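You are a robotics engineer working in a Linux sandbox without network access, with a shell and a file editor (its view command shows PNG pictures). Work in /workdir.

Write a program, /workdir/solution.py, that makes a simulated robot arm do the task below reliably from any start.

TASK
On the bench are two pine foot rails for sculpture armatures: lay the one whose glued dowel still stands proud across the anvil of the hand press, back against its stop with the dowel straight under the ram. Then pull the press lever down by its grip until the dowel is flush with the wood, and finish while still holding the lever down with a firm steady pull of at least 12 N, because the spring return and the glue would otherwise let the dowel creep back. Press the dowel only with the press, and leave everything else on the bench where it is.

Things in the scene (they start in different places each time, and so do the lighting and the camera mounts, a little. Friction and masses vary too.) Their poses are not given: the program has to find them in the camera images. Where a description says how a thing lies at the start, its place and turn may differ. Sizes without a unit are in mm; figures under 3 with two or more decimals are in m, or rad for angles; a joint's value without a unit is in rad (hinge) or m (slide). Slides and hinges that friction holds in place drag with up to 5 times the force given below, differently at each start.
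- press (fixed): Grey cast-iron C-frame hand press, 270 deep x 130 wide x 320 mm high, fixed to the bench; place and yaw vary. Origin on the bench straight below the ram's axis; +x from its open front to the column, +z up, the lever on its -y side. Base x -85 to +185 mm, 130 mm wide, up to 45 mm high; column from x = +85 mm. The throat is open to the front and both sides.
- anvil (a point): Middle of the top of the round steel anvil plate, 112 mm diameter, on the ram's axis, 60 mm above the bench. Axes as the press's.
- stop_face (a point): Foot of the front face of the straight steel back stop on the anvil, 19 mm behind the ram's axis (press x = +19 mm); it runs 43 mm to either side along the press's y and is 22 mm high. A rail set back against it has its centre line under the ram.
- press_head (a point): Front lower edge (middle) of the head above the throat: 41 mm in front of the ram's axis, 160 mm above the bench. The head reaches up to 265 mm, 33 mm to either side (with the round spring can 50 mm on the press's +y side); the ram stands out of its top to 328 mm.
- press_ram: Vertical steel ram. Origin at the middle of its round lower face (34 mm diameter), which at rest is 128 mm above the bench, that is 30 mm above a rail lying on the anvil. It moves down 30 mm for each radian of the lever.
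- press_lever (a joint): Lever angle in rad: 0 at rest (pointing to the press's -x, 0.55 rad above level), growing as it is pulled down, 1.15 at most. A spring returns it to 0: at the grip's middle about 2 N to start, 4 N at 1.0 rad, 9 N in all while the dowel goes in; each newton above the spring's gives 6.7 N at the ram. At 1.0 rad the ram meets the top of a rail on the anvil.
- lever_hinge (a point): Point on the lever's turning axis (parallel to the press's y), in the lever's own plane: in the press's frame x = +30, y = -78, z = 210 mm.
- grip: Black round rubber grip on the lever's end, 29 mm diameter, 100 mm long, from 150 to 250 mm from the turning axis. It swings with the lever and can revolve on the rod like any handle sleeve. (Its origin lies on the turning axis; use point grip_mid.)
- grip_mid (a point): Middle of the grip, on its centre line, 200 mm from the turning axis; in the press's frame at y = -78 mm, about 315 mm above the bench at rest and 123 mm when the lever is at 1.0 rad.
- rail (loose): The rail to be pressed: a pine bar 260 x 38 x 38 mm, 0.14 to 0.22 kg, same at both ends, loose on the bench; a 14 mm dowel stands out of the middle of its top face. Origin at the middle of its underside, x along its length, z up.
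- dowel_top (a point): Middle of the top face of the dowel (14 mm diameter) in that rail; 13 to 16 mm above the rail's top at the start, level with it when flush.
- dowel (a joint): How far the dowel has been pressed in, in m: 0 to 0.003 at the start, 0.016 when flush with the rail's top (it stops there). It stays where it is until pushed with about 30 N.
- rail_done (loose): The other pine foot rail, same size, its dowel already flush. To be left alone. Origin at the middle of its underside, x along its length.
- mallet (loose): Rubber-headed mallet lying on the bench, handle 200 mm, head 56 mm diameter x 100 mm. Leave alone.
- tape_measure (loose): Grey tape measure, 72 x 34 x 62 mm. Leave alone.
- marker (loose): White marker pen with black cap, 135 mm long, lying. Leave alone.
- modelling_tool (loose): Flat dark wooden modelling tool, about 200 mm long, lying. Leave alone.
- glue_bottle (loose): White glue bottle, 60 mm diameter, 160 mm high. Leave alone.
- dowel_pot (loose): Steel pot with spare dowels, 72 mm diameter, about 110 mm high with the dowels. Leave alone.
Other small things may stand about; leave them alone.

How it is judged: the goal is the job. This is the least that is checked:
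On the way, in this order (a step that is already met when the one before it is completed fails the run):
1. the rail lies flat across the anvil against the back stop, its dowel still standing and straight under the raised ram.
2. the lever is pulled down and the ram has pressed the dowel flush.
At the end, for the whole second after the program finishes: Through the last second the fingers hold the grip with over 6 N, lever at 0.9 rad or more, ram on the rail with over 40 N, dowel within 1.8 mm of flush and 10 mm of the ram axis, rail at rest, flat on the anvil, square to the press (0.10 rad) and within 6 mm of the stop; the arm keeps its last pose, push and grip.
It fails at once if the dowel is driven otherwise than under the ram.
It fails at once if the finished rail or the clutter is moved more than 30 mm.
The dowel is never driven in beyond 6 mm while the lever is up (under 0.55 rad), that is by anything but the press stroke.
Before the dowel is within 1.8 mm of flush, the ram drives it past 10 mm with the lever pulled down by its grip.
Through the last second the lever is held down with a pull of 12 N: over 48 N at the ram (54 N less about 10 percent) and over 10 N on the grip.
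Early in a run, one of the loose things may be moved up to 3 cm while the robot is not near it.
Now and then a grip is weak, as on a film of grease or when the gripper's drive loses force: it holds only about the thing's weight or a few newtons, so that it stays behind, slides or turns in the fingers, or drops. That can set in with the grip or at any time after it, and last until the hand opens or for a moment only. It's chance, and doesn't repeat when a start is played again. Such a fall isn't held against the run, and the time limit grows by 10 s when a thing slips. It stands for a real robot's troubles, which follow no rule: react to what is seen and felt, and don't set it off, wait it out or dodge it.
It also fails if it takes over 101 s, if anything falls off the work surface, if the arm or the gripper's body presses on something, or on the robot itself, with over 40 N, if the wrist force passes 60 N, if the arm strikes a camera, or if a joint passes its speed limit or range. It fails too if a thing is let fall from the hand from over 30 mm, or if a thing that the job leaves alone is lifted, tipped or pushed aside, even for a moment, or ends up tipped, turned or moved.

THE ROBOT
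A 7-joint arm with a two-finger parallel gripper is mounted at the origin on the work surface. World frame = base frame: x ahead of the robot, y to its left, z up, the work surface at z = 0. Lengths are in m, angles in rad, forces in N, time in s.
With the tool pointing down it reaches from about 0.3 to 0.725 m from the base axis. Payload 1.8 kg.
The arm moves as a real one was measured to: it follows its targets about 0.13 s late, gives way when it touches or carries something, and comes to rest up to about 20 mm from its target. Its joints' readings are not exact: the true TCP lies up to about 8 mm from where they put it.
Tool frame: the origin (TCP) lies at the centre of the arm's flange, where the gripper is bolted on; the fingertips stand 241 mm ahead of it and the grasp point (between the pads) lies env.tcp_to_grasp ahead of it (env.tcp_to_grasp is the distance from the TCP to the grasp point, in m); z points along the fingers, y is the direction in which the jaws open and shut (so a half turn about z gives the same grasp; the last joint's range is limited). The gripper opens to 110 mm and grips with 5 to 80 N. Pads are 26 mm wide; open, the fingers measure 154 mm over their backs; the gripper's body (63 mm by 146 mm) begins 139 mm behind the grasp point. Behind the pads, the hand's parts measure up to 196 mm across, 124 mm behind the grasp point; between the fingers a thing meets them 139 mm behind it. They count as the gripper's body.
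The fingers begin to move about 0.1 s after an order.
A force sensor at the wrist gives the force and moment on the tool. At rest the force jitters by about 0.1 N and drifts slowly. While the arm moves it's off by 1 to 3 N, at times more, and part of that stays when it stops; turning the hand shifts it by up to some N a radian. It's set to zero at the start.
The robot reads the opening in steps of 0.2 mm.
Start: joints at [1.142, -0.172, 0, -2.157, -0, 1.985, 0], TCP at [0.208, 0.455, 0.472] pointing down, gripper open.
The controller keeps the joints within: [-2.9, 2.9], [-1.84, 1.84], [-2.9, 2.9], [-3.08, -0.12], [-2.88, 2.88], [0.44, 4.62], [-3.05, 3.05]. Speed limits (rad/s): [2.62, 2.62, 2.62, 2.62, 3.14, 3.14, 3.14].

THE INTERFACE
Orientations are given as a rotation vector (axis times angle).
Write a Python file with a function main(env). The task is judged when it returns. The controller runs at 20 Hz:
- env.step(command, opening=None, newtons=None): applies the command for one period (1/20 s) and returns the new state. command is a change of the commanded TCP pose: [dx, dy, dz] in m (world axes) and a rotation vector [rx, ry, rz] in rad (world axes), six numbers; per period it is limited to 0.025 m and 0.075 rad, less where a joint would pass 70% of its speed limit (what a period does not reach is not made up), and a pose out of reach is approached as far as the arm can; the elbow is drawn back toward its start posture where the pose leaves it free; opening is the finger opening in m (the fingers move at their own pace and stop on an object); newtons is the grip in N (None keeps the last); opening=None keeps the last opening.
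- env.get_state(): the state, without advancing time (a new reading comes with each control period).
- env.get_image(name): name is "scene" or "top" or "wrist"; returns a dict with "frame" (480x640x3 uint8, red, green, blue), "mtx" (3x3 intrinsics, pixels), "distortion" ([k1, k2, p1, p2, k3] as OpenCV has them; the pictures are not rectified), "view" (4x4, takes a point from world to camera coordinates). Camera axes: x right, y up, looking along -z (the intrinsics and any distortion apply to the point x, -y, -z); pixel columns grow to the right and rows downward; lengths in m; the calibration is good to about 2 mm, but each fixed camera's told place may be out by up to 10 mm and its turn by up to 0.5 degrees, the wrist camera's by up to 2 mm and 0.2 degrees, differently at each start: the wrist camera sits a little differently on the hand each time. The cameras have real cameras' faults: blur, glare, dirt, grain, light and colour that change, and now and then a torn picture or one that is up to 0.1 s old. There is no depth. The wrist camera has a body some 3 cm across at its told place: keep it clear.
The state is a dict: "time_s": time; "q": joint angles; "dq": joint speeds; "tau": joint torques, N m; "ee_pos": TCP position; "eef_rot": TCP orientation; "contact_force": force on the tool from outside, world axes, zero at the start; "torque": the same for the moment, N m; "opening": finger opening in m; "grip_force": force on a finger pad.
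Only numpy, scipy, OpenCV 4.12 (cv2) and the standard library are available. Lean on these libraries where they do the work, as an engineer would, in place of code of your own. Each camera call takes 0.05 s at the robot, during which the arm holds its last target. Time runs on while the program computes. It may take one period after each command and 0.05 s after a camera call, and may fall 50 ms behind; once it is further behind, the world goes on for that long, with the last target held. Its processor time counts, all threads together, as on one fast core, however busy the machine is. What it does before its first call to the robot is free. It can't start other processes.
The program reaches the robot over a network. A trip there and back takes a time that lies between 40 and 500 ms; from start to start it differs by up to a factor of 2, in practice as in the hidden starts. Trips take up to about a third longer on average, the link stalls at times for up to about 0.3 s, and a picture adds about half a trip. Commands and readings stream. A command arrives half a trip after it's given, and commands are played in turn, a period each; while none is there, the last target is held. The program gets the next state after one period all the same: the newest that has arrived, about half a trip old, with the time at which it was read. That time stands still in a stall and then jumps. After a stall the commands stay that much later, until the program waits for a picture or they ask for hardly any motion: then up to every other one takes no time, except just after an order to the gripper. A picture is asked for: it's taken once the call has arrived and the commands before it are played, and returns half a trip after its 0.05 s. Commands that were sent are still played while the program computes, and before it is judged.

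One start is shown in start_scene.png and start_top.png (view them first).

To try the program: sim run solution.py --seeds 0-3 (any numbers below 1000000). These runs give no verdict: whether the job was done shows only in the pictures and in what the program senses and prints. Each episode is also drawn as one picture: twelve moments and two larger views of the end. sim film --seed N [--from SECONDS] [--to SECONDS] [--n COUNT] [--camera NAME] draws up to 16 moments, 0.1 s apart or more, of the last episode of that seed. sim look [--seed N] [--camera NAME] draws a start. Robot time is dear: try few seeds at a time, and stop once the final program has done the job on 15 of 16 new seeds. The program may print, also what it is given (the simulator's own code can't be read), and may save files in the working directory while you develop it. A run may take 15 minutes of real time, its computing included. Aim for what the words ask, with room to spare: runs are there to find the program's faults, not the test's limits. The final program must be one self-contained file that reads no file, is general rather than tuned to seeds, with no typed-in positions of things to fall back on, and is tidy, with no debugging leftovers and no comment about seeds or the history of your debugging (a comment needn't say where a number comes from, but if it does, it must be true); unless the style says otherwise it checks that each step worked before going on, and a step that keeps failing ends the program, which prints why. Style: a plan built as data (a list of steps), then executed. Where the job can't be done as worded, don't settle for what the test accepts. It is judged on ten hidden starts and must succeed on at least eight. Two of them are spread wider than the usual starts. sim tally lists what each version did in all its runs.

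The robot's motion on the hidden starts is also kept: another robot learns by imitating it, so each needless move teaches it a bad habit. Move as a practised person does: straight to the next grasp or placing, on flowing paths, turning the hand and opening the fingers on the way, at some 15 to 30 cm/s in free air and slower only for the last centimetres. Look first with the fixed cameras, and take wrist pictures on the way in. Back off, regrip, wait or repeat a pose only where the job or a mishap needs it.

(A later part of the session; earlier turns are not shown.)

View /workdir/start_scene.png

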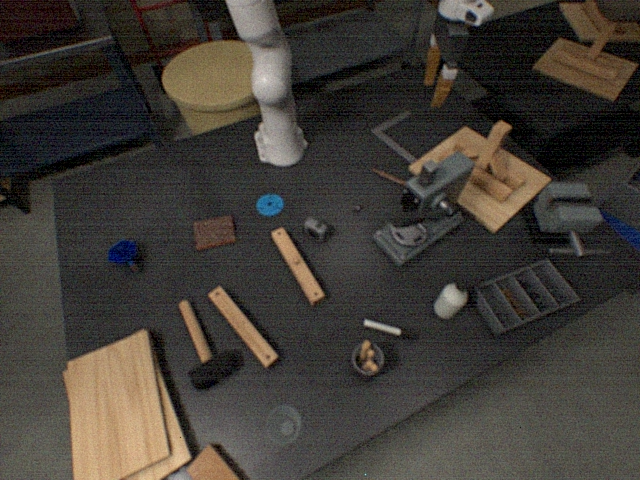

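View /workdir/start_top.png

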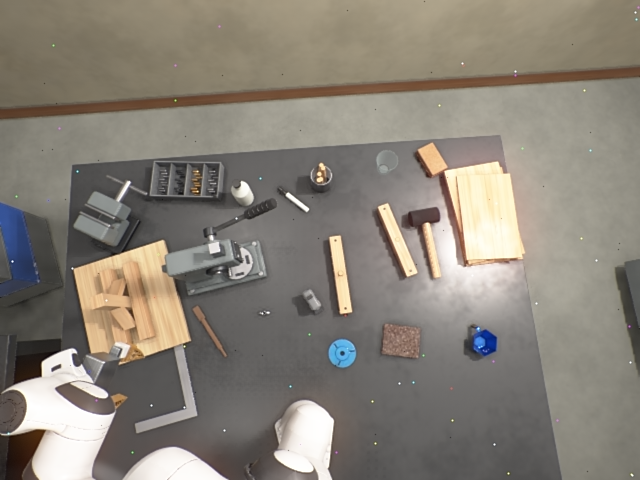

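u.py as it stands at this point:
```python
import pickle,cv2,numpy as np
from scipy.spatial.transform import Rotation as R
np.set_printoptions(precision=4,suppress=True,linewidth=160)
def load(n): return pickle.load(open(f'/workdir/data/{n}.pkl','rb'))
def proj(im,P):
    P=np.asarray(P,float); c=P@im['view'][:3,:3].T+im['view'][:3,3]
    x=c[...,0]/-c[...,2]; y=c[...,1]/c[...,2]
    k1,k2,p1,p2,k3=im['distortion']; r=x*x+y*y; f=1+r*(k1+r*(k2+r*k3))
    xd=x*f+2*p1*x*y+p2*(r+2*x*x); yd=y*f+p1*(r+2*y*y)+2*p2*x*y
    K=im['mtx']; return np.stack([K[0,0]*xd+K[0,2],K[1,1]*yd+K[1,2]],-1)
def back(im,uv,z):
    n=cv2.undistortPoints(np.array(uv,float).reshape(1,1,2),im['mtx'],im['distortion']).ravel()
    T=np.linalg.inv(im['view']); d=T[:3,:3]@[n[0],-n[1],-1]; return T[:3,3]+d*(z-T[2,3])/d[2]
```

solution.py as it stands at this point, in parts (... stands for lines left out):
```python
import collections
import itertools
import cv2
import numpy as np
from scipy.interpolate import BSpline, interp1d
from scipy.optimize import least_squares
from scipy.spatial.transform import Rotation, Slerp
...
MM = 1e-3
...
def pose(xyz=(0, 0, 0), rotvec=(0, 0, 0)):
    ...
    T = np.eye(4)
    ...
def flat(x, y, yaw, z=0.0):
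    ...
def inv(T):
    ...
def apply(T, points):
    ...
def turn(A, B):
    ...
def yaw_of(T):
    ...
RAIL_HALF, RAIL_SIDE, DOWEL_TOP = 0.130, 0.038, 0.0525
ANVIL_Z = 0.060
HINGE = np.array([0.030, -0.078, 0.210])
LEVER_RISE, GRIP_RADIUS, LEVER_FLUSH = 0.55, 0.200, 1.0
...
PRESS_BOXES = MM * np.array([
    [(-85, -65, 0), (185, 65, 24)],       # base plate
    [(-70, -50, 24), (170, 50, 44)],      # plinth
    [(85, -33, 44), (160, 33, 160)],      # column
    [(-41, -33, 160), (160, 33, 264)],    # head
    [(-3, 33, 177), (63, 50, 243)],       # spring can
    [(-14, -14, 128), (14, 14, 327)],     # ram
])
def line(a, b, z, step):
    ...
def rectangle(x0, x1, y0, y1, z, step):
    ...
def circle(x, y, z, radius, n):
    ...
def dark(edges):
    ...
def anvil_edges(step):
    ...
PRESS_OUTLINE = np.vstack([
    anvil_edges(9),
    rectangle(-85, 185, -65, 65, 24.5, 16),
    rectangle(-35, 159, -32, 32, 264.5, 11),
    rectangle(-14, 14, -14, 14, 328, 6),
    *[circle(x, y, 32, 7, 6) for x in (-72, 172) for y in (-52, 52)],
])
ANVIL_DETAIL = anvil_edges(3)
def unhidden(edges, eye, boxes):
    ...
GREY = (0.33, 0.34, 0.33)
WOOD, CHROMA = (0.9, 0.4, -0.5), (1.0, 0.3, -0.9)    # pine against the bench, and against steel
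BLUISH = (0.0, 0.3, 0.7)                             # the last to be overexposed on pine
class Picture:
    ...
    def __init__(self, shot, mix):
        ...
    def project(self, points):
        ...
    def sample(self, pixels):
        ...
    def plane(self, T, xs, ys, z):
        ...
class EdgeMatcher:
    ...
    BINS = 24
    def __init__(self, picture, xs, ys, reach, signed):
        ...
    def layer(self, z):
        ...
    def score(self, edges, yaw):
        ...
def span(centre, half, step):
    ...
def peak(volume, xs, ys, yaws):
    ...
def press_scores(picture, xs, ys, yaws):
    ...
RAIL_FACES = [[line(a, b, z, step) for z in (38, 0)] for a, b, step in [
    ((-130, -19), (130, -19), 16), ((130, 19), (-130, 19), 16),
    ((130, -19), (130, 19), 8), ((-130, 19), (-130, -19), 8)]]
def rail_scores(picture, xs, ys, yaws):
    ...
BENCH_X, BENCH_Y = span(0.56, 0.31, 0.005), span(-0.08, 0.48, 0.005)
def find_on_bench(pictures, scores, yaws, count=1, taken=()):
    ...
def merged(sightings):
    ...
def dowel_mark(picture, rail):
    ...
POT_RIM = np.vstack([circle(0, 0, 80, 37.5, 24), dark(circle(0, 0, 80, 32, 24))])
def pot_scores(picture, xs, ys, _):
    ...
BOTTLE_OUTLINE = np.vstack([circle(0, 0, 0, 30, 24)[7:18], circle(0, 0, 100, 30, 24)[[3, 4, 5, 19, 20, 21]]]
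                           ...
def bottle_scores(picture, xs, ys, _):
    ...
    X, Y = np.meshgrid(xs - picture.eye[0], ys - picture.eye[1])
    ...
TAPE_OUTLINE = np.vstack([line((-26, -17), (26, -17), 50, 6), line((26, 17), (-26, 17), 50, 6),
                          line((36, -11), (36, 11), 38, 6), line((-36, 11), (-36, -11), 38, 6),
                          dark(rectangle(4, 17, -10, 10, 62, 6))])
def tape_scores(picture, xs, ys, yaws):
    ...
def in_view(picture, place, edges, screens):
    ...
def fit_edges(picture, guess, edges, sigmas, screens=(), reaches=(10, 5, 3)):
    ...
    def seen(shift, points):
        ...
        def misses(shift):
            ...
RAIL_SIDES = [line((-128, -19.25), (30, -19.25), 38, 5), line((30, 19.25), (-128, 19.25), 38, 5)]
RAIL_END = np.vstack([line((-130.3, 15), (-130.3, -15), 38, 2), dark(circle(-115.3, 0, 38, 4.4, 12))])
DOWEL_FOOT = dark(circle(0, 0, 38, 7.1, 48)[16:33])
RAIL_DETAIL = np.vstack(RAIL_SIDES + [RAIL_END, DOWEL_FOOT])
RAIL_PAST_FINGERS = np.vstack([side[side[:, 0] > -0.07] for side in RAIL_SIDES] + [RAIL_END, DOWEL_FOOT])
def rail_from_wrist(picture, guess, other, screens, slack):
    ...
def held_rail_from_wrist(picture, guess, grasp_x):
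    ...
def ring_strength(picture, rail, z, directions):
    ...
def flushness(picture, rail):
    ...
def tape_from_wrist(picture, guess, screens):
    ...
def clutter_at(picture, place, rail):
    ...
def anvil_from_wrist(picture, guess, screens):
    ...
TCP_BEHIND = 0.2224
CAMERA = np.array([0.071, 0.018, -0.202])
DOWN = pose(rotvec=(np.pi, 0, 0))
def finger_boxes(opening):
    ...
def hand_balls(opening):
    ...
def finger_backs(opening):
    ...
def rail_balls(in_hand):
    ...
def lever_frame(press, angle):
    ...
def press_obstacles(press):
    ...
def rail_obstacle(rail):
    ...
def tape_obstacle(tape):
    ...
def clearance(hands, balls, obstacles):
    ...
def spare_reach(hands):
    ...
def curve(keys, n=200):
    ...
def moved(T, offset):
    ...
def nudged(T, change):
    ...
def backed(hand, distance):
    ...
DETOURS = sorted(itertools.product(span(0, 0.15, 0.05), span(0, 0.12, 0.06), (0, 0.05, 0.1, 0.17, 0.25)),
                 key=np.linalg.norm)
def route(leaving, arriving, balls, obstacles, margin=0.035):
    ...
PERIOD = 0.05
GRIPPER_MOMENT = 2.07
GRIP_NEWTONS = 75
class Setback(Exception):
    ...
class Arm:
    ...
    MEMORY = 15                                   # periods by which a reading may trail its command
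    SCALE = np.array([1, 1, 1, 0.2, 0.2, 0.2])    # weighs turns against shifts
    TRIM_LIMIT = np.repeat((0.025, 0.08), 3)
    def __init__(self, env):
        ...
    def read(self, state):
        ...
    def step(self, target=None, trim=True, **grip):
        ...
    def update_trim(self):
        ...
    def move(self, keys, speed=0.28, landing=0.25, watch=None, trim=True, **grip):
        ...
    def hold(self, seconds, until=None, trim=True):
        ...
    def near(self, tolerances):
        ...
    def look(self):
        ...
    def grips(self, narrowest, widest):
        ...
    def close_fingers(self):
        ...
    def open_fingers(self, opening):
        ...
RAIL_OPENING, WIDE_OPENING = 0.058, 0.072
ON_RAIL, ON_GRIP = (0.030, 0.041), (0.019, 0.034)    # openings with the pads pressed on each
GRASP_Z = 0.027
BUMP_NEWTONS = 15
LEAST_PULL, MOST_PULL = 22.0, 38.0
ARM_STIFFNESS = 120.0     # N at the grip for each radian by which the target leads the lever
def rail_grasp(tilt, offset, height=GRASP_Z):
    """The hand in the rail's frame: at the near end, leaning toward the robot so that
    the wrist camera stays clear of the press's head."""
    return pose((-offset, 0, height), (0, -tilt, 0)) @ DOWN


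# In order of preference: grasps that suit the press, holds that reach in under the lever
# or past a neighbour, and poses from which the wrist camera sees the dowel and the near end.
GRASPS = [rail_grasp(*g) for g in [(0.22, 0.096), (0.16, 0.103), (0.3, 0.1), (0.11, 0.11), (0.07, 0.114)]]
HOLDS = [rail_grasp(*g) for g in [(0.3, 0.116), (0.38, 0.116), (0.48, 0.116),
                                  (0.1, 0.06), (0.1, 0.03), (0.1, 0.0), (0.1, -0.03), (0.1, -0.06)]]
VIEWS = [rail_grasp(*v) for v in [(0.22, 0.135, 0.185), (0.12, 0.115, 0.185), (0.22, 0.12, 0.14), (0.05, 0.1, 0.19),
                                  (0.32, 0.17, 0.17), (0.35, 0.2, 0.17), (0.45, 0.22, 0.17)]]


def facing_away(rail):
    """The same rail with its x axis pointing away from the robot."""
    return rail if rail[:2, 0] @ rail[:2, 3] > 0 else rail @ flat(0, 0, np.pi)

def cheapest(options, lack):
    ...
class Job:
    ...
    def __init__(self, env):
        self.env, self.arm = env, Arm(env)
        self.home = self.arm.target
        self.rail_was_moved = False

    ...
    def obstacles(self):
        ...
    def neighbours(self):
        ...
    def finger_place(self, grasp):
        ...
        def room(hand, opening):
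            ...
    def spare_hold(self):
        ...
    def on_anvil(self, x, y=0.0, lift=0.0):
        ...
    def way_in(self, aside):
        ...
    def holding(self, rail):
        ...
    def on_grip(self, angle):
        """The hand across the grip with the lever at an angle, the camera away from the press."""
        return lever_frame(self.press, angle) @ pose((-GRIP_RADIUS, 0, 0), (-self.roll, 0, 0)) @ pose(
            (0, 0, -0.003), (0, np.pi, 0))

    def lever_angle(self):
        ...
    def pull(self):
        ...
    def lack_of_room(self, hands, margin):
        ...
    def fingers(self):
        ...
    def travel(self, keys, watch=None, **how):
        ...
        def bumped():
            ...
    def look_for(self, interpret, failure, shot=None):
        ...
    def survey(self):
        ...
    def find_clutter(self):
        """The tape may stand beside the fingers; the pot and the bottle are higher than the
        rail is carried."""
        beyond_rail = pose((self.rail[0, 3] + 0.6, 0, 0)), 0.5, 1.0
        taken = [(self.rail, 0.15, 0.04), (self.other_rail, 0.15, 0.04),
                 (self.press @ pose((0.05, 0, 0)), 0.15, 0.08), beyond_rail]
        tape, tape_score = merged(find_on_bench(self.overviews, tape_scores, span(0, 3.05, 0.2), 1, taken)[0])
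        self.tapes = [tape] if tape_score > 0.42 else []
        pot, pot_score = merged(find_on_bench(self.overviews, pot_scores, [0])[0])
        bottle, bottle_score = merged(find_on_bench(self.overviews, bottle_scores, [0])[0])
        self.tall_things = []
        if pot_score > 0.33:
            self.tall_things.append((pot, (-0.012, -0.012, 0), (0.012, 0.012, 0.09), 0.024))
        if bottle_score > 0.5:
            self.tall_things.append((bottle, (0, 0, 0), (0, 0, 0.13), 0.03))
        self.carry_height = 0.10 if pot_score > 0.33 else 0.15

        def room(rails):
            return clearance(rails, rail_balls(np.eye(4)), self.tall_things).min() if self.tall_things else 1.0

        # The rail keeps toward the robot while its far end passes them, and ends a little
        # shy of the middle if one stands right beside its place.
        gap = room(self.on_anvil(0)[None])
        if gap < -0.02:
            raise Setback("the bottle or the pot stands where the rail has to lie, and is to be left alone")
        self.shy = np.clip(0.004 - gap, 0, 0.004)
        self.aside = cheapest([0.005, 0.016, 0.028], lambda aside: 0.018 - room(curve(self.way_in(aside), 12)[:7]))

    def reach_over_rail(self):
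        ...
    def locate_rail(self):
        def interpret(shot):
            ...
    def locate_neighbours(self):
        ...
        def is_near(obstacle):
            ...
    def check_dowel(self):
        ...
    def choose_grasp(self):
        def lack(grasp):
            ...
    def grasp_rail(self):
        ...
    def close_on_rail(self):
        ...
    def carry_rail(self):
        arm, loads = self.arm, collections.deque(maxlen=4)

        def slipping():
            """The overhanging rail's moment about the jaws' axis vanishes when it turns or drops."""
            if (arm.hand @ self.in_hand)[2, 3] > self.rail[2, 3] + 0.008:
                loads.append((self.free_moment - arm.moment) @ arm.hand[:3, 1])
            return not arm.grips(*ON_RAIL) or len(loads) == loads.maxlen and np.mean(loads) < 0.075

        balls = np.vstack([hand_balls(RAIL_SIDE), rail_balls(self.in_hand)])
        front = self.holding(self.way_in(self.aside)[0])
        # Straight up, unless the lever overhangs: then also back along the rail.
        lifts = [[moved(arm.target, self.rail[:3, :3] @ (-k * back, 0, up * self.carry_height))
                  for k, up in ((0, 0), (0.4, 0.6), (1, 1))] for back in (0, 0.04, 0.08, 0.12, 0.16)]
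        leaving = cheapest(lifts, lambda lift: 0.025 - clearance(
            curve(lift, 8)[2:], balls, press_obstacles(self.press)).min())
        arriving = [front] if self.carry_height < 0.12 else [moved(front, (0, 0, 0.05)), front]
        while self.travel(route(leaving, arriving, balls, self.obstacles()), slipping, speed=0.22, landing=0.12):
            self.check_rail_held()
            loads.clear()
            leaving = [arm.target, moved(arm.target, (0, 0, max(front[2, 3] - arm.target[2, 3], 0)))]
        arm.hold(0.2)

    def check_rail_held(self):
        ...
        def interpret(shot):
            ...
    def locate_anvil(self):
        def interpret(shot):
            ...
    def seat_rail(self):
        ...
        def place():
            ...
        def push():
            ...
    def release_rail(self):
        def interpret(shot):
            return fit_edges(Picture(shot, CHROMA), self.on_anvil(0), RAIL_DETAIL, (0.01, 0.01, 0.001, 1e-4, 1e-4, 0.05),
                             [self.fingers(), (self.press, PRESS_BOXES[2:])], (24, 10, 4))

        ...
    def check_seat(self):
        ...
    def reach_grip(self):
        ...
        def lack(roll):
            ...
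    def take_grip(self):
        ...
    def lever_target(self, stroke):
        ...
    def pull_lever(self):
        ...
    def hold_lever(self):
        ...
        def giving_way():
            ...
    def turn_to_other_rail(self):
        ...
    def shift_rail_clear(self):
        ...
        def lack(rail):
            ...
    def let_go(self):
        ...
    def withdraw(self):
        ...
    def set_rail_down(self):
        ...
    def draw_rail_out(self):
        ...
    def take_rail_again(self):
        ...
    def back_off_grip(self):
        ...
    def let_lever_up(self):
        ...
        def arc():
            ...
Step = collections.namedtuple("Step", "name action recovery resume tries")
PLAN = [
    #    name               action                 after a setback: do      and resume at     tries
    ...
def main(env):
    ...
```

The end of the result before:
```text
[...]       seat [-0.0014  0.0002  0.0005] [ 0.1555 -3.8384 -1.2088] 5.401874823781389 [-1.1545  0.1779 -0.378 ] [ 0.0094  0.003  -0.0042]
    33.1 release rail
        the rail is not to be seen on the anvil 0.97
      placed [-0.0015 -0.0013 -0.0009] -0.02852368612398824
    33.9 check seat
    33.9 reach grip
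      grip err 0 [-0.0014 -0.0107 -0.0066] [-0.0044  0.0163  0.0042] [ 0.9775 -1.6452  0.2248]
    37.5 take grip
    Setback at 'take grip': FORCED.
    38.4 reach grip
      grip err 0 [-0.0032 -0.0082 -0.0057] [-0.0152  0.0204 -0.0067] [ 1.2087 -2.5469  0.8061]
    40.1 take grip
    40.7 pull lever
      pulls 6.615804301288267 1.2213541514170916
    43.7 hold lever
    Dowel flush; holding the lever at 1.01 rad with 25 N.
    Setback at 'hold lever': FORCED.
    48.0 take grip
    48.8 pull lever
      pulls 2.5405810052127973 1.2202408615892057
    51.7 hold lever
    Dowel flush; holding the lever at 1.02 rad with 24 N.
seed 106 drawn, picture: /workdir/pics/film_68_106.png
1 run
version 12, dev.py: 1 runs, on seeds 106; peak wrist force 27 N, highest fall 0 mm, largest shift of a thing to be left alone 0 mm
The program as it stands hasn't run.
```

```bash
cd /workdir && python3 - <<'E'
from u import *
from full import *
import glob
np.set_printoptions(precision=2,linewidth=250)
def mom(s):
    H=pose(s['ee_pos'],s['eef_rot'])@pose((0,0,.2224)); return H,s['torque']-2.07*np.cross(H[:3,2],(0,0,-1))
for f in sorted(glob.glob('data/[a-h]*.pkl')):
    d=load(f[5:-4]); L=d['log']
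    for i,(c,k,s) in enumerate(L):
        if k.get('opening')==0 and mom(s)[0][2,3]<.05:
            pk=[p for p in d['pics'] if p[3]<=i][-1]; m0=mom(pk[2])[1]
            end=[p[3] for p in d['pics'] if p[3]>i]
            if not end: continue
            z0=mom(s)[0][2,3]; v=[];v2=[]
            m1=np.mean([mom(x[2])[1] for x in L[i-3:i+3]],0)
            for c,k,s in L[i:end[0]]:
                H,m=mom(s)
                if H[2,3]>z0+.008 and s['grip_force']>3: v.append((m0-m)@H[:3,1]); v2.append((m1-m)@H[:3,1])
            if len(v)<8: continue
            v=np.array(v); mm=lambda v,n: np.convolve(v,np.ones(n)/n,'valid').min()
            print(f[5:-4],'%.2f %.2f | %.2f %.2f'%(mm(v,4),mm(v,6),mm(v2,4),mm(v2,6)),(v[:40:2]*100).round().astype(int))
E
```

```text
a12 0.13 0.15 | 0.13 0.15 [33 25 16 21 14 10 19 24 23 23 22 24 22 23 24 23 22 23 25 25]
b19 0.22 0.25 | 0.14 0.17 [39 37 22 22 31 33 29 38 38 38 36 35 35 33 31 30 29 29]
c13 0.18 0.19 | 0.17 0.17 [38 26 17 22 20 18 26 25 26 26 29 30 28 27 26 27 26 25 22 25]
c2 0.19 0.21 | 0.19 0.20 [47 40 26 29 21 16 26 34 37 36 38 37 41 41 44]
d100 0.18 0.20 | 0.16 0.19 [45 38 23 30 20 11 28 34 34 35 36 38 36 36]
d101 0.22 0.23 | 0.23 0.24 [19 15 24 26 26 35 26 42 43 36 34 30 29 32 31 32 36 34 27 28]
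d101 0.27 0.27 | 0.44 0.44 [36 38 26 25 33 21]
d102 0.21 0.22 | 0.20 0.22 [38 28 16 23 25 19 21 26 29 30 32 31 30 28 28 29 28 25 23 29]
d103 0.20 0.22 | 0.18 0.20 [42 37 28 21 19 27 35 33 20 23 26 29 24 19 24]
e101 0.24 0.25 | 0.25 0.26 [39 42 28 26 26 35 18 39 48 39 34 28 28 29 29 35 37 31 29 31]
e18 0.10 0.11 | 0.14 0.15 [22 22 10 10 12 17 16 16 12 16 30 28]
e19 0.26 0.27 | 0.27 0.27 [45 41 30 21 35 20 42 40 43 41 39 37 37 35 33 31 32 31]
e30 0.32 0.33 | 0.31 0.32 [48 36 27 36 35 31 39 41 38 35 38 38 38]
f19 0.27 0.29 | 0.28 0.30 [47 41 24 27 35 38 39 32 32 34 33 31 42 36 35 32 33 35]
f27 -0.01 0.00 | -0.01 -0.00 [ 2  3 -2 -1]
f27 0.16 0.16 | 0.19 0.19 [34 26 14 16 17 24 27 28 24 24 25 25 25 28]
h104 0.08 0.10 | 0.08 0.10 [20 16 23 16 14 23 23 18 20 16 11 10]
h104 0.17 0.18 | 0.16 0.17 [38 31 18 17 19 24 29 36]
h105 0.15 0.19 | 0.16 0.20 [38 29 21 26 21 21 22 25 28 26 13]
h106 0.09 0.14 | 0.08 0.12 [47 42 31 24 13  7 26 35 43 49 42 43 44 46 46 43]
```

```bash
cd /workdir && python3 - <<'E'
v=open('vis.py').read()
v='''"""Lay the rail with the proud dowel in the hand press, press the dowel flush and hold the lever down.

The fixed cameras find the press, the rails and the clutter by matching edge models. The wrist
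camera refines the rail, its place in the fingers and the anvil on the way. The back stop and the
end of the lever's stroke are found by feel. PLAN, at the end of the file, lists the steps and the
recovery for each. Units are m, rad, N and s, except that edge models are drawn in mm.
"""
'''+v
open('vis.py','w').write(v)
j=open('job.py').read()
j=j.replace("collections.deque(maxlen=4)","collections.deque(maxlen=5)").replace("np.mean(loads) < 0.075","np.mean(loads) < 0.06")
j=j.replace('''VIEWS = [rail_grasp(*v) for v in [(0.22, 0.135, 0.185), (0.12, 0.115, 0.185), (0.22, 0.12, 0.14), (0.05, 0.1, 0.19),
                                  (0.32, 0.17, 0.17), (0.35, 0.2, 0.17), (0.45, 0.22, 0.17)]]''','''VIEWS = [rail_grasp(*v) for v in [(0.22, 0.135, 0.185), (0.12, 0.115, 0.185), (0.22, 0.12, 0.14),
                                  (0.05, 0.1, 0.19), (0.32, 0.17, 0.17), (0.35, 0.2, 0.17), (0.45, 0.22, 0.17)]]''')
j=j.replace('''            return fit_edges(Picture(shot, CHROMA), self.on_anvil(0), RAIL_DETAIL, (0.01, 0.01, 0.001, 1e-4, 1e-4, 0.05),
                             [self.fingers(), (self.press, PRESS_BOXES[2:])], (24, 10, 4))''','''            screens = [self.fingers(), (self.press, PRESS_BOXES[2:])]
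            return fit_edges(Picture(shot, CHROMA), self.on_anvil(0), RAIL_DETAIL,
                             (0.01, 0.01, 0.001, 1e-4, 1e-4, 0.05), screens, (24, 10, 4))''')
j=j.replace('''        return lever_frame(self.press, angle) @ pose((-GRIP_RADIUS, 0, 0), (-self.roll, 0, 0)) @ pose(
            (0, 0, -0.003), (0, np.pi, 0))''','''        grip = lever_frame(self.press, angle) @ pose((-GRIP_RADIUS, 0, 0), (-self.roll, 0, 0))
        return grip @ pose((0, 0, -0.003), (0, np.pi, 0))''')
j=j.replace('''        self.rail_was_moved = False
''','''        self.press = self.rail = self.other_rail = None      # world poses
        self.tapes, self.tall_things = [], []                # the tape's pose, if seen; obstacles
        self.overviews = self.rail_in_overviews = None       # the fixed cameras' pictures
        self.shot = None                                     # the latest wrist picture
        self.flushness = self.other_flushness = 0.0
        self.grasp = self.in_hand = None                     # planned hand in rail; measured rail in hand
        self.carry_height = self.aside = self.shy = 0.0      # how the rail keeps clear of tall things
        self.roll = 0.0                                      # the hand's turn about the lever
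        self.free_moment = self.free_force = None            # wrist readings without a load
        self.rail_was_moved = False
''',1)
j=j.replace('''"""The tape may stand beside the fingers; the pot and the bottle are higher than the
        rail is carried."""''','''"""The tape matters only beside the rail's near end, where the fingers go. The pot and
        the bottle are about as high as the rail is carried."""''')
open('job.py','w').write(j)
E
cat vis.py ctl.py job.py > full.py; grep -v '#DBG' full.py > solution.py; python3 -m py_compile solution.py; python3 -m pyflakes solution.py; awk 'length>118{print FILENAME": "FNR": "length}' solution.py; sed -n '/^# -* the job/,$p' solution.py
```

```text
solution.py: 1163: 119
# ------------------------------------------------------------------ the job

RAIL_OPENING, WIDE_OPENING = 0.058, 0.072
ON_RAIL, ON_GRIP = (0.030, 0.041), (0.019, 0.034)    # openings with the pads pressed on each
GRASP_Z = 0.027
BUMP_NEWTONS = 15
LEAST_PULL, MOST_PULL = 22.0, 38.0
ARM_STIFFNESS = 120.0     # N at the grip for each radian by which the target leads the lever


def rail_grasp(tilt, offset, height=GRASP_Z):
    """The hand in the rail's frame: at the near end, leaning toward the robot so that
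    the wrist camera stays clear of the press's head."""
    return pose((-offset, 0, height), (0, -tilt, 0)) @ DOWN


# In order of preference: grasps that suit the press, holds that reach in under the lever
# or past a neighbour, and poses from which the wrist camera sees the dowel and the near end.
GRASPS = [rail_grasp(*g) for g in [(0.22, 0.096), (0.16, 0.103), (0.3, 0.1), (0.11, 0.11), (0.07, 0.114)]]
HOLDS = [rail_grasp(*g) for g in [(0.3, 0.116), (0.38, 0.116), (0.48, 0.116),
                                  (0.1, 0.06), (0.1, 0.03), (0.1, 0.0), (0.1, -0.03), (0.1, -0.06)]]
VIEWS = [rail_grasp(*v) for v in [(0.22, 0.135, 0.185), (0.12, 0.115, 0.185), (0.22, 0.12, 0.14),
                                  (0.05, 0.1, 0.19), (0.32, 0.17, 0.17), (0.35, 0.2, 0.17), (0.45, 0.22, 0.17)]]


def facing_away(rail):
    """The same rail with its x axis pointing away from the robot."""
    return rail if rail[:2, 0] @ rail[:2, 3] > 0 else rail @ flat(0, 0, np.pi)


def cheapest(options, lack):
    """The first of the options, unless a later one lacks clearly less."""
    return options[int(np.argmin([max(lack(option), 0) + 0.0005 * k for k, option in enumerate(options)]))]


class Job:
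    """What is known of the scene, and the actions of the plan."""

    def __init__(self, env):
        self.env, self.arm = env, Arm(env)
        self.home = self.arm.target
        self.press = self.rail = self.other_rail = None      # world poses
        self.tapes, self.tall_things = [], []                # the tape's pose, if seen; obstacles
        self.overviews = self.rail_in_overviews = None       # the fixed cameras' pictures
        self.shot = None                                     # the latest wrist picture
        self.flushness = self.other_flushness = 0.0
        self.grasp = self.in_hand = None                     # planned hand in rail; measured rail in hand
        self.carry_height = self.aside = self.shy = 0.0      # how the rail keeps clear of tall things
        self.roll = 0.0                                      # the hand's turn about the lever
        self.free_moment = self.free_force = None            # wrist readings without a load
        self.rail_was_moved = False

    # --- geometry

    def obstacles(self):
        return press_obstacles(self.press) + self.neighbours() + self.tall_things

    def neighbours(self):
        """What may stand right beside the rail's near end."""
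        return [rail_obstacle(self.other_rail)] + [tape_obstacle(tape) for tape in self.tapes]

    def finger_place(self, grasp):
        """Hand pose and opening for a grasp, and the room behind the fingers. A finger keeps
        closer to the rail on a side where a neighbour stands."""
        def room(hand, opening):
            return clearance(hand[None], finger_backs(opening), self.neighbours())[0]

        options = [(self.rail @ moved(grasp, (0, (left - right) / 2, higher)), RAIL_SIDE + left + right)
                   for left, right in itertools.product((0.01, 0.005), repeat=2) for higher in (0, 0.004)]
        best = cheapest(options, lambda option: 0.008 - room(*option))
        return best + (room(*best),)

    def spare_hold(self):
        """The best hold for moving the rail a short way."""
        return cheapest(HOLDS, lambda hold: self.lack_of_room([self.rail @ hold], 0.016)
                        + max(0.008 - self.finger_place(hold)[2], 0))

    def on_anvil(self, x, y=0.0, lift=0.0):
        """Pose of a rail lying across the anvil, displaced in the press's frame."""
        return self.press @ flat(x, y, -np.pi / 2, ANVIL_Z + lift)

    def way_in(self, aside):
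        """Rail poses from in front of the throat to just short of the stop."""
        return [self.on_anvil(-0.095, aside, 0.03), self.on_anvil(-0.055, 0.8 * aside, 0.022),
                self.on_anvil(-0.035, max(0.4 * aside, self.shy), 0.007), self.on_anvil(-0.012, self.shy, 0.005)]

    def holding(self, rail):
        return rail @ inv(self.in_hand)

    def on_grip(self, angle):
        """The hand across the grip with the lever at an angle, the camera away from the press."""
        grip = lever_frame(self.press, angle) @ pose((-GRIP_RADIUS, 0, 0), (-self.roll, 0, 0))
        return grip @ pose((0, 0, -0.003), (0, np.pi, 0))

    def lever_angle(self):
        grip = apply(inv(lever_frame(self.press, 0)) @ self.arm.hand, (0, 0, -0.003))
        return np.arctan2(-grip[2], -grip[0])

    def pull(self):
        """Force with which the lever is being pulled down."""
        return (self.arm.force - self.free_force) @ lever_frame(self.press, self.lever_angle())[:3, 2]

    def lack_of_room(self, hands, margin):
        """By how much the hand poses are too near the press or out of reach."""
        hands = np.array(hands)
        room = clearance(hands, hand_balls(RAIL_OPENING), press_obstacles(self.press)).min()
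        return max(margin - room, 0) + max(-spare_reach(hands).min(), 0)

    def fingers(self):
        return self.arm.hand, finger_boxes(self.arm.opening)

    def travel(self, keys, watch=None, **how):
        """A move through free air that gives way and fails on meeting anything."""
        arm, before = self.arm, self.arm.force

        def bumped():
            return np.linalg.norm(arm.force - before) > BUMP_NEWTONS

        stopped = arm.move(keys, watch=lambda: bumped() or watch and watch(), **how)
        if bumped():
            arm.move([arm.target, moved(arm.hand, 0.001 * (arm.force - before))], trim=False)
            raise Setback("the hand met something on its way")
        return stopped

    def look_for(self, interpret, failure, shot=None):
        """The pose that `interpret` finds in a wrist picture. A poor fit calls for another picture."""
        best, best_quality = None, 0.55
        for _ in range(3):
            self.shot, shot = shot or self.arm.look(), None
            found, quality = interpret(self.shot)
            if quality > best_quality:
                best, best_quality = found, quality
            if quality > 0.75:
                break
        if best is None:
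            raise Setback(failure)
        return best

    # --- finding things

    def survey(self):
        shots = [self.env.get_image(name) for name in ("top", "scene")]
        grey, wood = ([Picture(shot, mix) for shot in shots] for mix in (GREY, WOOD))
        press = find_on_bench(grey, press_scores, span(np.pi / 2, 0.9, 0.06))[0]
        self.press, score = merged(press)
        if score < 0.36:
            raise Setback("the press is not to be seen")
        rails = find_on_bench(wood, rail_scores, span(0, np.pi / 2, 0.05), 2)
        if min(merged(rail)[1] for rail in rails) < 0.68:
            raise Setback("the two rails are not to be seen")
        if self.rail_was_moved:
            rails.sort(key=lambda rail: -np.linalg.norm((merged(rail)[0] - self.other_rail)[:2, 3]))
        else:
            rails.sort(key=lambda rail: -sum(dowel_mark(p, flat(*place)) for p, (place, _) in zip(grey, rail)))
        self.rail, self.other_rail = (facing_away(merged(rail)[0]) for rail in rails)
        self.overviews, self.rail_in_overviews, self.other_flushness = grey, self.rail, 0.0

    def find_clutter(self):
        """The tape matters only beside the rail's near end, where the fingers go. The pot and
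        the bottle are about as high as the rail is carried."""
        beyond_rail = pose((self.rail[0, 3] + 0.6, 0, 0)), 0.5, 1.0
        taken = [(self.rail, 0.15, 0.04), (self.other_rail, 0.15, 0.04),
                 (self.press @ pose((0.05, 0, 0)), 0.15, 0.08), beyond_rail]
        tape, tape_score = merged(find_on_bench(self.overviews, tape_scores, span(0, 3.05, 0.2), 1, taken)[0])
        self.tapes = [tape] if tape_score > 0.42 else []
        pot, pot_score = merged(find_on_bench(self.overviews, pot_scores, [0])[0])
        bottle, bottle_score = merged(find_on_bench(self.overviews, bottle_scores, [0])[0])
        self.tall_things = []
        if pot_score > 0.33:
            self.tall_things.append((pot, (-0.012, -0.012, 0), (0.012, 0.012, 0.09), 0.024))
        if bottle_score > 0.5:
            self.tall_things.append((bottle, (0, 0, 0), (0, 0, 0.13), 0.03))
        self.carry_height = 0.10 if pot_score > 0.33 else 0.15

        def room(rails):
            return clearance(rails, rail_balls(np.eye(4)), self.tall_things).min() if self.tall_things else 1.0

        # The rail keeps toward the robot while its far end passes them, and ends a little
        # shy of the middle if one stands right beside its place.
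        gap = room(self.on_anvil(0)[None])
        if gap < -0.02:
            raise Setback("the bottle or the pot stands where the rail has to lie, and is to be left alone")
        self.shy = np.clip(0.004 - gap, 0, 0.004)
        self.aside = cheapest([0.005, 0.016, 0.028], lambda aside: 0.018 - room(curve(self.way_in(aside), 12)[:7]))

    def reach_over_rail(self):
        view = self.rail @ cheapest(VIEWS, lambda view: self.lack_of_room([self.rail @ view], 0.035))
        keys = route([self.arm.target], [view], hand_balls(WIDE_OPENING), self.obstacles(), 0.045)
        self.travel(keys, landing=0.12, opening=RAIL_OPENING)
        self.arm.hold(0.2)

    def locate_rail(self):
        def interpret(shot):
            return rail_from_wrist(Picture(shot, CHROMA), self.rail, self.other_rail, [self.fingers()], 0.055)

        self.rail = self.look_for(interpret, "the rail is not where it was seen")
        self.free_moment = self.arm.moment

    def locate_neighbours(self):
        """What stands near the fingers' place is measured in the same picture as the rail."""
        def is_near(obstacle):
            return clearance(np.array([self.rail @ GRASPS[0]]), finger_backs(RAIL_OPENING), [obstacle])[0] < 0.04

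        if is_near(rail_obstacle(self.other_rail)):
            other, quality = rail_from_wrist(Picture(self.shot, CHROMA), self.other_rail, self.rail,
                                             [self.fingers()], 0.026)
            if quality > 0.7 and abs((inv(self.rail) @ other)[1, 3]) > RAIL_SIDE:
                self.other_rail = other
        self.tapes = [tape_from_wrist(Picture(self.shot, GREY), tape, [self.fingers()])
                      if is_near(tape_obstacle(tape)) else tape for tape in self.tapes]

    def check_dowel(self):
        self.flushness = flushness(Picture(self.shot, BLUISH), self.rail)
        if self.rail_was_moved and self.flushness > 0.9:
            raise Setback("no dowel stands on this rail")
        if self.flushness > max(1.1, self.other_flushness):
            raise Setback("this rail's dowel is flush")

    # --- the rail

    def choose_grasp(self):
        def lack(grasp):
            in_press = np.array([self.way_in(self.aside)[0], self.on_anvil(0)]) @ grasp
            return (self.lack_of_room([backed(self.rail @ grasp, 0.04), self.rail @ grasp], 0.025)
                    + 2 * max(-spare_reach(in_press).min(), 0) + max(0.004 - self.finger_place(grasp)[2], 0))

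        self.grasp = cheapest(GRASPS, lack)
        hands = np.array([backed(self.rail @ self.grasp, 0.04), self.rail @ self.grasp])
        room = clearance(hands, hand_balls(RAIL_OPENING), press_obstacles(self.press)).min()
        if room < 0.008:
            raise Setback("the rail lies too far in under the lever")
        if self.finger_place(self.grasp)[2] < 0.001 and self.finger_place(self.spare_hold())[2] > 0.004:
            raise Setback("a neighbour leaves the fingers no room at the rail's end")

    def grasp_rail(self):
        arm = self.arm
        goal, opening, _ = self.finger_place(self.grasp)
        tight = opening < RAIL_OPENING - 0.001
        above = backed(goal, 0.042)
        keys = route([arm.target], [backed(goal, 0.08), above if tight else goal], hand_balls(opening),
                     press_obstacles(self.press), 0.015)
        self.travel(keys, speed=0.17, landing=0.35, opening=opening)
        if tight:
            arm.hold(2.0, lambda: arm.near((0.008, 0.0015, 0.008)))
            self.travel([arm.target, goal], speed=0.05)
        arm.hold(0.6, lambda: arm.near((0.01, 0.005, 0.005)))
        arm.hold(2.0, lambda: arm.near((0.012, 0.009, 0.008)))
        if not arm.near((0.012, 0.009, 0.008)):
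            raise Setback("the fingers did not get down beside the rail")
        self.close_on_rail()

    def close_on_rail(self):
        arm = self.arm
        arm.close_fingers()
        if not arm.grips(*ON_RAIL):
            raise Setback("the fingers did not close on the rail")
        # The jaws centre the rail and square it; its place along them is as it lay.
        hand = inv(self.rail) @ arm.hand
        self.in_hand = inv(rail_grasp(np.arctan2(hand[0, 2], -hand[2, 2]), -hand[0, 3], hand[2, 3]))
        self.rail_was_moved = True

    def carry_rail(self):
        arm, loads = self.arm, collections.deque(maxlen=5)

        def slipping():
            """The overhanging rail's moment about the jaws' axis vanishes when it turns or drops."""
            if (arm.hand @ self.in_hand)[2, 3] > self.rail[2, 3] + 0.008:
                loads.append((self.free_moment - arm.moment) @ arm.hand[:3, 1])
            return not arm.grips(*ON_RAIL) or len(loads) == loads.maxlen and np.mean(loads) < 0.06

        balls = np.vstack([hand_balls(RAIL_SIDE), rail_balls(self.in_hand)])
        front = self.holding(self.way_in(self.aside)[0])
        # Straight up, unless the lever overhangs: then also back along the rail.
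        lifts = [[moved(arm.target, self.rail[:3, :3] @ (-k * back, 0, up * self.carry_height))
                  for k, up in ((0, 0), (0.4, 0.6), (1, 1))] for back in (0, 0.04, 0.08, 0.12, 0.16)]
        leaving = cheapest(lifts, lambda lift: 0.025 - clearance(
            curve(lift, 8)[2:], balls, press_obstacles(self.press)).min())
        arriving = [front] if self.carry_height < 0.12 else [moved(front, (0, 0, 0.05)), front]
        while self.travel(route(leaving, arriving, balls, self.obstacles()), slipping, speed=0.22, landing=0.12):
            self.check_rail_held()
            loads.clear()
            leaving = [arm.target, moved(arm.target, (0, 0, max(front[2, 3] - arm.target[2, 3], 0)))]
        arm.hold(0.2)

    def check_rail_held(self):
        if not self.arm.grips(*ON_RAIL):
            raise Setback("the fingers have lost their hold on the rail")

        def interpret(shot):
            guess = self.arm.hand @ self.in_hand
            rail, quality = held_rail_from_wrist(Picture(shot, CHROMA), guess, inv(self.in_hand)[0, 3])
            return inv(self.arm.hand) @ rail, quality

        # A small droop is made up for by leaning the hand further.
        in_hand = self.look_for(interpret, "the rail has slipped in the fingers")
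        droop = turn(inv(in_hand), self.grasp)[1]
        hands = np.array([self.way_in(self.aside)[0], self.on_anvil(0)]) @ inv(in_hand)
        if not -0.07 < droop < 0.15 or droop > 0.05 and spare_reach(hands).min() < -0.008:
            raise Setback("the rail has turned in the fingers")
        self.in_hand = in_hand

    def locate_anvil(self):
        def interpret(shot):
            rail, low, high, _ = rail_obstacle(self.arm.hand @ self.in_hand)
            return anvil_from_wrist(Picture(shot, GREY), self.press, [(rail, np.array([(low, high)]))])

        self.press = self.look_for(interpret, "the anvil is not to be seen", self.shot)

    def seat_rail(self):
        """In just above the anvil, then back against the stop and down."""
        arm, moment = self.arm, self.arm.moment

        def place():
            return (inv(self.on_anvil(0, self.shy)) @ arm.hand @ self.in_hand)[:3, 3]

        def push():
            return (moment - arm.moment) @ arm.hand[:3, 0] / TCP_BEHIND

        rails = self.way_in(self.aside)[1:] + [self.on_anvil(0.002, self.shy, 0.004)]
        self.travel([arm.target] + [self.holding(rail) for rail in rails], speed=0.08, landing=0.45)
        arm.hold(0.8, lambda: abs(place()[0]) < 0.0035)
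        arm.move([arm.target] + [self.holding(self.on_anvil(x, self.shy, -0.002)) for x in (0.004, 0.006, 0.022)],
                 speed=0.015, trim=False, watch=lambda: push() > 1.0 and place()[1] > -0.005)
        arm.hold(0.6, lambda: push() > 1.5, trim=False)
        _, back, height = place()
        if push() < 1.0 or abs(back) > 0.007 or height > 0.009:
            raise Setback("the rail did not come to rest against the stop")

    def release_rail(self):
        def interpret(shot):
            screens = [self.fingers(), (self.press, PRESS_BOXES[2:])]
            return fit_edges(Picture(shot, CHROMA), self.on_anvil(0), RAIL_DETAIL,
                             (0.01, 0.01, 0.001, 1e-4, 1e-4, 0.05), screens, (24, 10, 4))

        self.arm.open_fingers(WIDE_OPENING)
        self.rail = self.look_for(interpret, "the rail is not to be seen on the anvil")

    def check_seat(self):
        error = inv(self.on_anvil(0)) @ self.rail
        if abs(error[0, 3]) > 0.0065 or abs(error[1, 3]) > 0.005 or abs(yaw_of(error)) > 0.05:
            raise Setback("the dowel is not under the ram")

    # --- the lever

    def reach_grip(self):
        arm = self.arm

        def lack(roll):
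            self.roll = roll
            return -spare_reach(np.array([backed(self.on_grip(0), 0.07), self.on_grip(0.5), self.on_grip(1)])).min()

        self.roll = cheapest([0, 0.15, 0.3, 0.45, 0.6], lack)
        goal = self.on_grip(0)
        keys = route([arm.target, backed(arm.target, 0.07)], [backed(goal, 0.09), backed(goal, 0.04), goal],
                     hand_balls(WIDE_OPENING), press_obstacles(self.press) + [rail_obstacle(self.rail)], 0.03)
        self.travel(keys, landing=0.3)
        arm.hold(2.0, lambda: arm.near((0.012, 0.012, 0.007)))

    def take_grip(self):
        self.free_force = self.arm.force
        self.arm.close_fingers()
        if not self.arm.grips(*ON_GRIP):
            raise Setback("the fingers did not close on the grip")

    def lever_target(self, stroke):
        """Past the flush angle the stroke only loads the yielding arm, along the pull."""
        angle = min(stroke, LEVER_FLUSH)
        return moved(self.on_grip(angle), -GRIP_RADIUS * (stroke - angle) * lever_frame(self.press, angle)[:3, 2])

    def pull_lever(self):
        """Swing the lever down, then raise the pull to well above what moved the dowel."""
        arm, rate, strokes, angles, pulls = self.arm, 0.0, [0.0] * Arm.MEMORY, [], []
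        for _ in range(round(10 / PERIOD)):
            angles.append(self.lever_angle())
            pulls.append(self.pull())
            stroke, angle, pull = strokes[-1], angles[-1], np.mean(pulls[-3:])
            drag = np.median([p for a, p in zip(angles, pulls) if 0.64 < a < 0.92] or 0)
            wanted = np.clip(drag + 10, LEAST_PULL, MOST_PULL)
            if not arm.grips(*ON_GRIP) or angle > LEVER_FLUSH + 0.1:
                raise Setback("the grip has slipped")
            if angle > LEVER_FLUSH - 0.07 and pull > wanted - 2 and np.ptp(angles[-8:]) < 0.012:
                return
            # Head for the stroke that should give nearly the wanted pull; the rest goes by
            # feel, allowing for the commands whose effect has not been read yet.
            swing = (LEVER_FLUSH + 0.04 + wanted / ARM_STIFFNESS - stroke) / 0.25
            loading = ((wanted - pull) / ARM_STIFFNESS - (stroke - strokes[-12])) / 0.3
            rate = min(np.clip(max(swing, loading), 0, 0.6), rate + 0.07) if pull < MOST_PULL else 0
            strokes.append(stroke + rate * PERIOD)
            arm.step(self.lever_target(strokes[-1]), trim=False)
        raise Setback("the lever does not go down far enough")

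    def hold_lever(self):
        angle = self.lever_angle()

        def giving_way():
            return self.pull() < 17 or abs(self.lever_angle() - angle) > 0.03 or not self.arm.grips(*ON_GRIP)

        if self.arm.hold(0.7, giving_way, trim=False):
            raise Setback("the pull on the lever did not hold")
        print(f"Dowel flush; holding the lever at {self.lever_angle():.2f} rad with {self.pull():.0f} N.")

    # --- recoveries

    def turn_to_other_rail(self):
        if self.rail_was_moved:
            raise Setback("the rail has fallen over, and this program cannot stand it up")
        self.rail, self.other_rail = self.other_rail, self.rail
        self.other_flushness = self.flushness

    def shift_rail_clear(self):
        """Move the rail, held wherever there is room, to a free place where it can be grasped properly."""
        arm, balls = self.arm, np.vstack([hand_balls(RAIL_OPENING), rail_balls(inv(GRASPS[0]))])
        self.grasp = self.spare_hold()

        def lack(rail):
            room = min(clearance(np.array([rail @ GRASPS[0]]), balls, self.obstacles())[0],
                       clearance(np.array([rail @ self.grasp]), finger_backs(RAIL_OPENING), self.neighbours())[0])
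            clutter = clutter_at(self.overviews[0], rail, self.rail_in_overviews)
            return (self.lack_of_room([rail @ VIEWS[2], rail @ GRASPS[0]], 0.03) + 3 * max(0.012 - room, 0)
                    + 0.3 * max(clutter - 0.05, 0))

        place = cheapest([self.rail @ pose((-back, side, 0)) for back in (0.06, 0.09, 0.12, 0.15, 0)
                          for side in (0, -0.03, 0.03)], lack)
        self.grasp_rail()
        goal = moved(self.holding(place), (0, 0, -0.002))
        self.travel([arm.target, moved(arm.target, (0, 0, 0.025)), moved(goal, (0, 0, 0.025)), goal], speed=0.12)
        arm.hold(0.3)
        self.rail = place
        self.let_go()

    def let_go(self):
        arm = self.arm
        if arm.opening < RAIL_OPENING - 0.004:
            arm.open_fingers(RAIL_OPENING)
        arm.move([arm.target, backed(arm.target, max(0.14 - arm.target[2, 3], 0.03))], speed=0.18)

    def withdraw(self):
        """Out of the fixed cameras' way."""
        self.let_go()
        self.travel(route([self.arm.target], [self.home], hand_balls(WIDE_OPENING), self.obstacles(), 0.045))

    def set_rail_down(self):
        """Lay a rail that has turned in the fingers on the nearest free place, and let go."""
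        arm = self.arm
        here = arm.target @ self.in_hand
        here = flat(here[0, 3], here[1, 3], yaw_of(here), self.rail[2, 3])
        if arm.opening > ON_RAIL[0]:
            balls = np.vstack([rail_balls(self.in_hand), hand_balls(RAIL_OPENING)])
            places = [here @ pose((0, y, 0)) for y in sorted(span(0, 0.14, 0.01), key=abs)]
            if np.linalg.norm(here[:2, 3] - self.rail[:2, 3]) < 0.08:
                places = [self.rail]
            here = cheapest(places, lambda p: 0.015 - clearance(self.holding(p)[None], balls, self.obstacles())[0])
            goal, before = self.holding(here), arm.force
            above = moved(goal, (0, 0, arm.target[2, 3] - goal[2, 3]))
            arm.move([arm.target, above, above, goal], speed=0.1, newtons=10, trim=False,
                     watch=lambda: arm.force[2] - before[2] > 8)
            arm.hold(0.3, trim=False)
        self.rail = here
        self.let_go()

    def draw_rail_out(self):
        arm = self.arm
        arm.move([arm.target] + [self.holding(rail) for rail in self.way_in(self.aside)[::-1]], speed=0.08)
        arm.hold(0.2)

    def take_rail_again(self):
        self.arm.move([self.arm.target, self.rail @ self.grasp], speed=0.05)
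        self.close_on_rail()
        self.draw_rail_out()

    def back_off_grip(self):
        if self.arm.opening < WIDE_OPENING - 0.004:
            self.arm.open_fingers(WIDE_OPENING)

    def let_lever_up(self):
        """Guide the lever back to rest and open the fingers around its grip."""
        arm = self.arm

        def arc():
            return [arm.target] + [self.on_grip(a) for a in np.linspace(self.lever_angle(), 0, 8)]

        arm.move(arc(), speed=0.15, trim=False, newtons=10, watch=lambda: self.pull() < -3 or arm.opening < ON_GRIP[0])
        arm.open_fingers(WIDE_OPENING)
        arm.move(arc(), speed=0.15)
        arm.hold(2.0, lambda: arm.near((0.012, 0.012, 0.007)))


# ------------------------------------------------------------------ the plan

Step = collections.namedtuple("Step", "name action recovery resume tries")

PLAN = [
    #    name               action                 after a setback: do      and resume at     tries
    Step("survey",          Job.survey,            None,                    "survey",         5),
    Step("find clutter",    Job.find_clutter,      None,                    "survey",         3),
    Step("reach rail",      Job.reach_over_rail,   Job.withdraw,            "survey",         2),
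    Step("locate rail",     Job.locate_rail,       Job.withdraw,            "survey",         3),
    Step("locate others",   Job.locate_neighbours, None,                    "locate rail",    1),
    Step("check dowel",     Job.check_dowel,       Job.turn_to_other_rail,  "reach rail",     3),
    Step("choose grasp",    Job.choose_grasp,      Job.shift_rail_clear,    "reach rail",     3),
    Step("grasp rail",      Job.grasp_rail,        Job.let_go,              "reach rail",     3),
    Step("carry rail",      Job.carry_rail,        Job.set_rail_down,       "reach rail",     4),
    Step("check hold",      Job.check_rail_held,   Job.set_rail_down,       "reach rail",     3),
    Step("locate anvil",    Job.locate_anvil,      None,                    "check hold",     2),
    Step("seat rail",       Job.seat_rail,         Job.draw_rail_out,       "check hold",     3),
    Step("release rail",    Job.release_rail,      Job.withdraw,            "survey",         2),
    Step("check seat",      Job.check_seat,        Job.take_rail_again,     "check hold",     3),
    Step("reach grip",      Job.reach_grip,        None,                    "reach grip",     2),
    Step("take grip",       Job.take_grip,         Job.back_off_grip,       "reach grip",     3),
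    Step("pull lever",      Job.pull_lever,        Job.let_lever_up,        "take grip",      4),
    Step("hold lever",      Job.hold_lever,        Job.let_lever_up,        "take grip",      3),
]


def main(env):
    job, failures, names = Job(env), collections.Counter(), [step.name for step in PLAN]
    index = 0
    while index < len(PLAN):
        step = PLAN[index]
        try:
            step.action(job)
            index += 1
        except Setback as setback:
            failures[step.name] += 1
            if failures[step.name] >= step.tries:
                print(f"Giving up at '{step.name}': {setback}.")
                return
            print(f"Setback at '{step.name}': {setback}.")
            try:
                if step.recovery:
                    step.recovery(job)
            except Setback as second:
                print(f"Giving up: no recovery from '{step.name}', {second}.")
                return
            index = names.index(step.resume)
```

```bash
cd /workdir && python3 - <<'E'
j=open('job.py').read()
j=j.replace('''            raise Setback("the dowel is not under the ram")
''','''            raise Setback("the dowel is not under the ram")
        print(f"Rail seated: dowel {np.hypot(*error[:2, 3]) / MM:.1f} mm from the ram's axis, "
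              f"{abs(yaw_of(error)):.3f} rad off square.")
''')
j=j.replace('''        arm.move(arc(), speed=0.15, trim=False, newtons=10, watch=lambda: self.pull() < -3 or arm.opening < ON_GRIP[0])''','''        arm.move(arc(), speed=0.15, trim=False, newtons=10,
                 watch=lambda: self.pull() < -3 or arm.opening < ON_GRIP[0])''')
open('job.py','w').write(j)
E
cat vis.py ctl.py job.py > full.py; grep -v '#DBG' full.py > solution.py; sim run solution.py --seeds 200-203; sim tally | tail -2
```

```text
seed 200: ran (23.06 s, 0.55 s of it while the program computed)
  peaks (forces smoothed over 0.04 s; joint_speed as a share of its limit): {'wrist_N': 26.57, 'joint_speed': 0.45}
  printed:
    Rail seated: dowel 2.5 mm from the ram's axis, 0.009 rad off square.
    Dowel flush; holding the lever at 1.02 rad with 24 N.
seed 201: ran (27.66 s, 0.53 s of it while the program computed)
  peaks (forces smoothed over 0.04 s; joint_speed as a share of its limit): {'wrist_N': 23.39, 'joint_speed': 0.48}
  printed:
    Setback at 'grasp rail': the hand met something on its way.
    Rail seated: dowel 1.0 mm from the ram's axis, 0.008 rad off square.
    Dowel flush; holding the lever at 1.02 rad with 22 N.
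seed 202: ran (6.02 s, 0.9 s of it while the program computed)
  peaks (forces smoothed over 0.04 s; joint_speed as a share of its limit): {'wrist_N': 0.05, 'joint_speed': 0.0}
  printed:
    Setback at 'survey': the press is not to be seen.
    Setback at 'survey': the press is not to be seen.
    Setback at 'survey': the press is not to be seen.
    Setback at 'survey': the press is not to be seen.
    Giving up at 'survey': the press is not to be seen.
seed 203: ran (24.29 s, 0.62 s of it while the program computed)
  peaks (forces smoothed over 0.04 s; joint_speed as a share of its limit): {'wrist_N': 27.02, 'joint_speed': 0.44}
  printed:
    Rail seated: dowel 1.2 mm from the ram's axis, 0.028 rad off square.
    Dowel flush; holding the lever at 1.02 rad with 25 N.
seed 200 drawn, picture: /workdir/pics/film_72_200.png
seed 201 drawn, picture: /workdir/pics/film_72_201.png
seed 203 drawn, picture: /workdir/pics/film_72_203.png
4 run
version 12, dev.py: 1 runs, on seeds 106; peak wrist force 27 N, highest fall 0 mm, largest shift of a thing to be left alone 0 mm
version 13, solution.py as it stands: 4 runs, on seeds 200-203; peak wrist force 27 N, highest fall 0 mm, largest shift of a thing to be left alone 0 mm
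```

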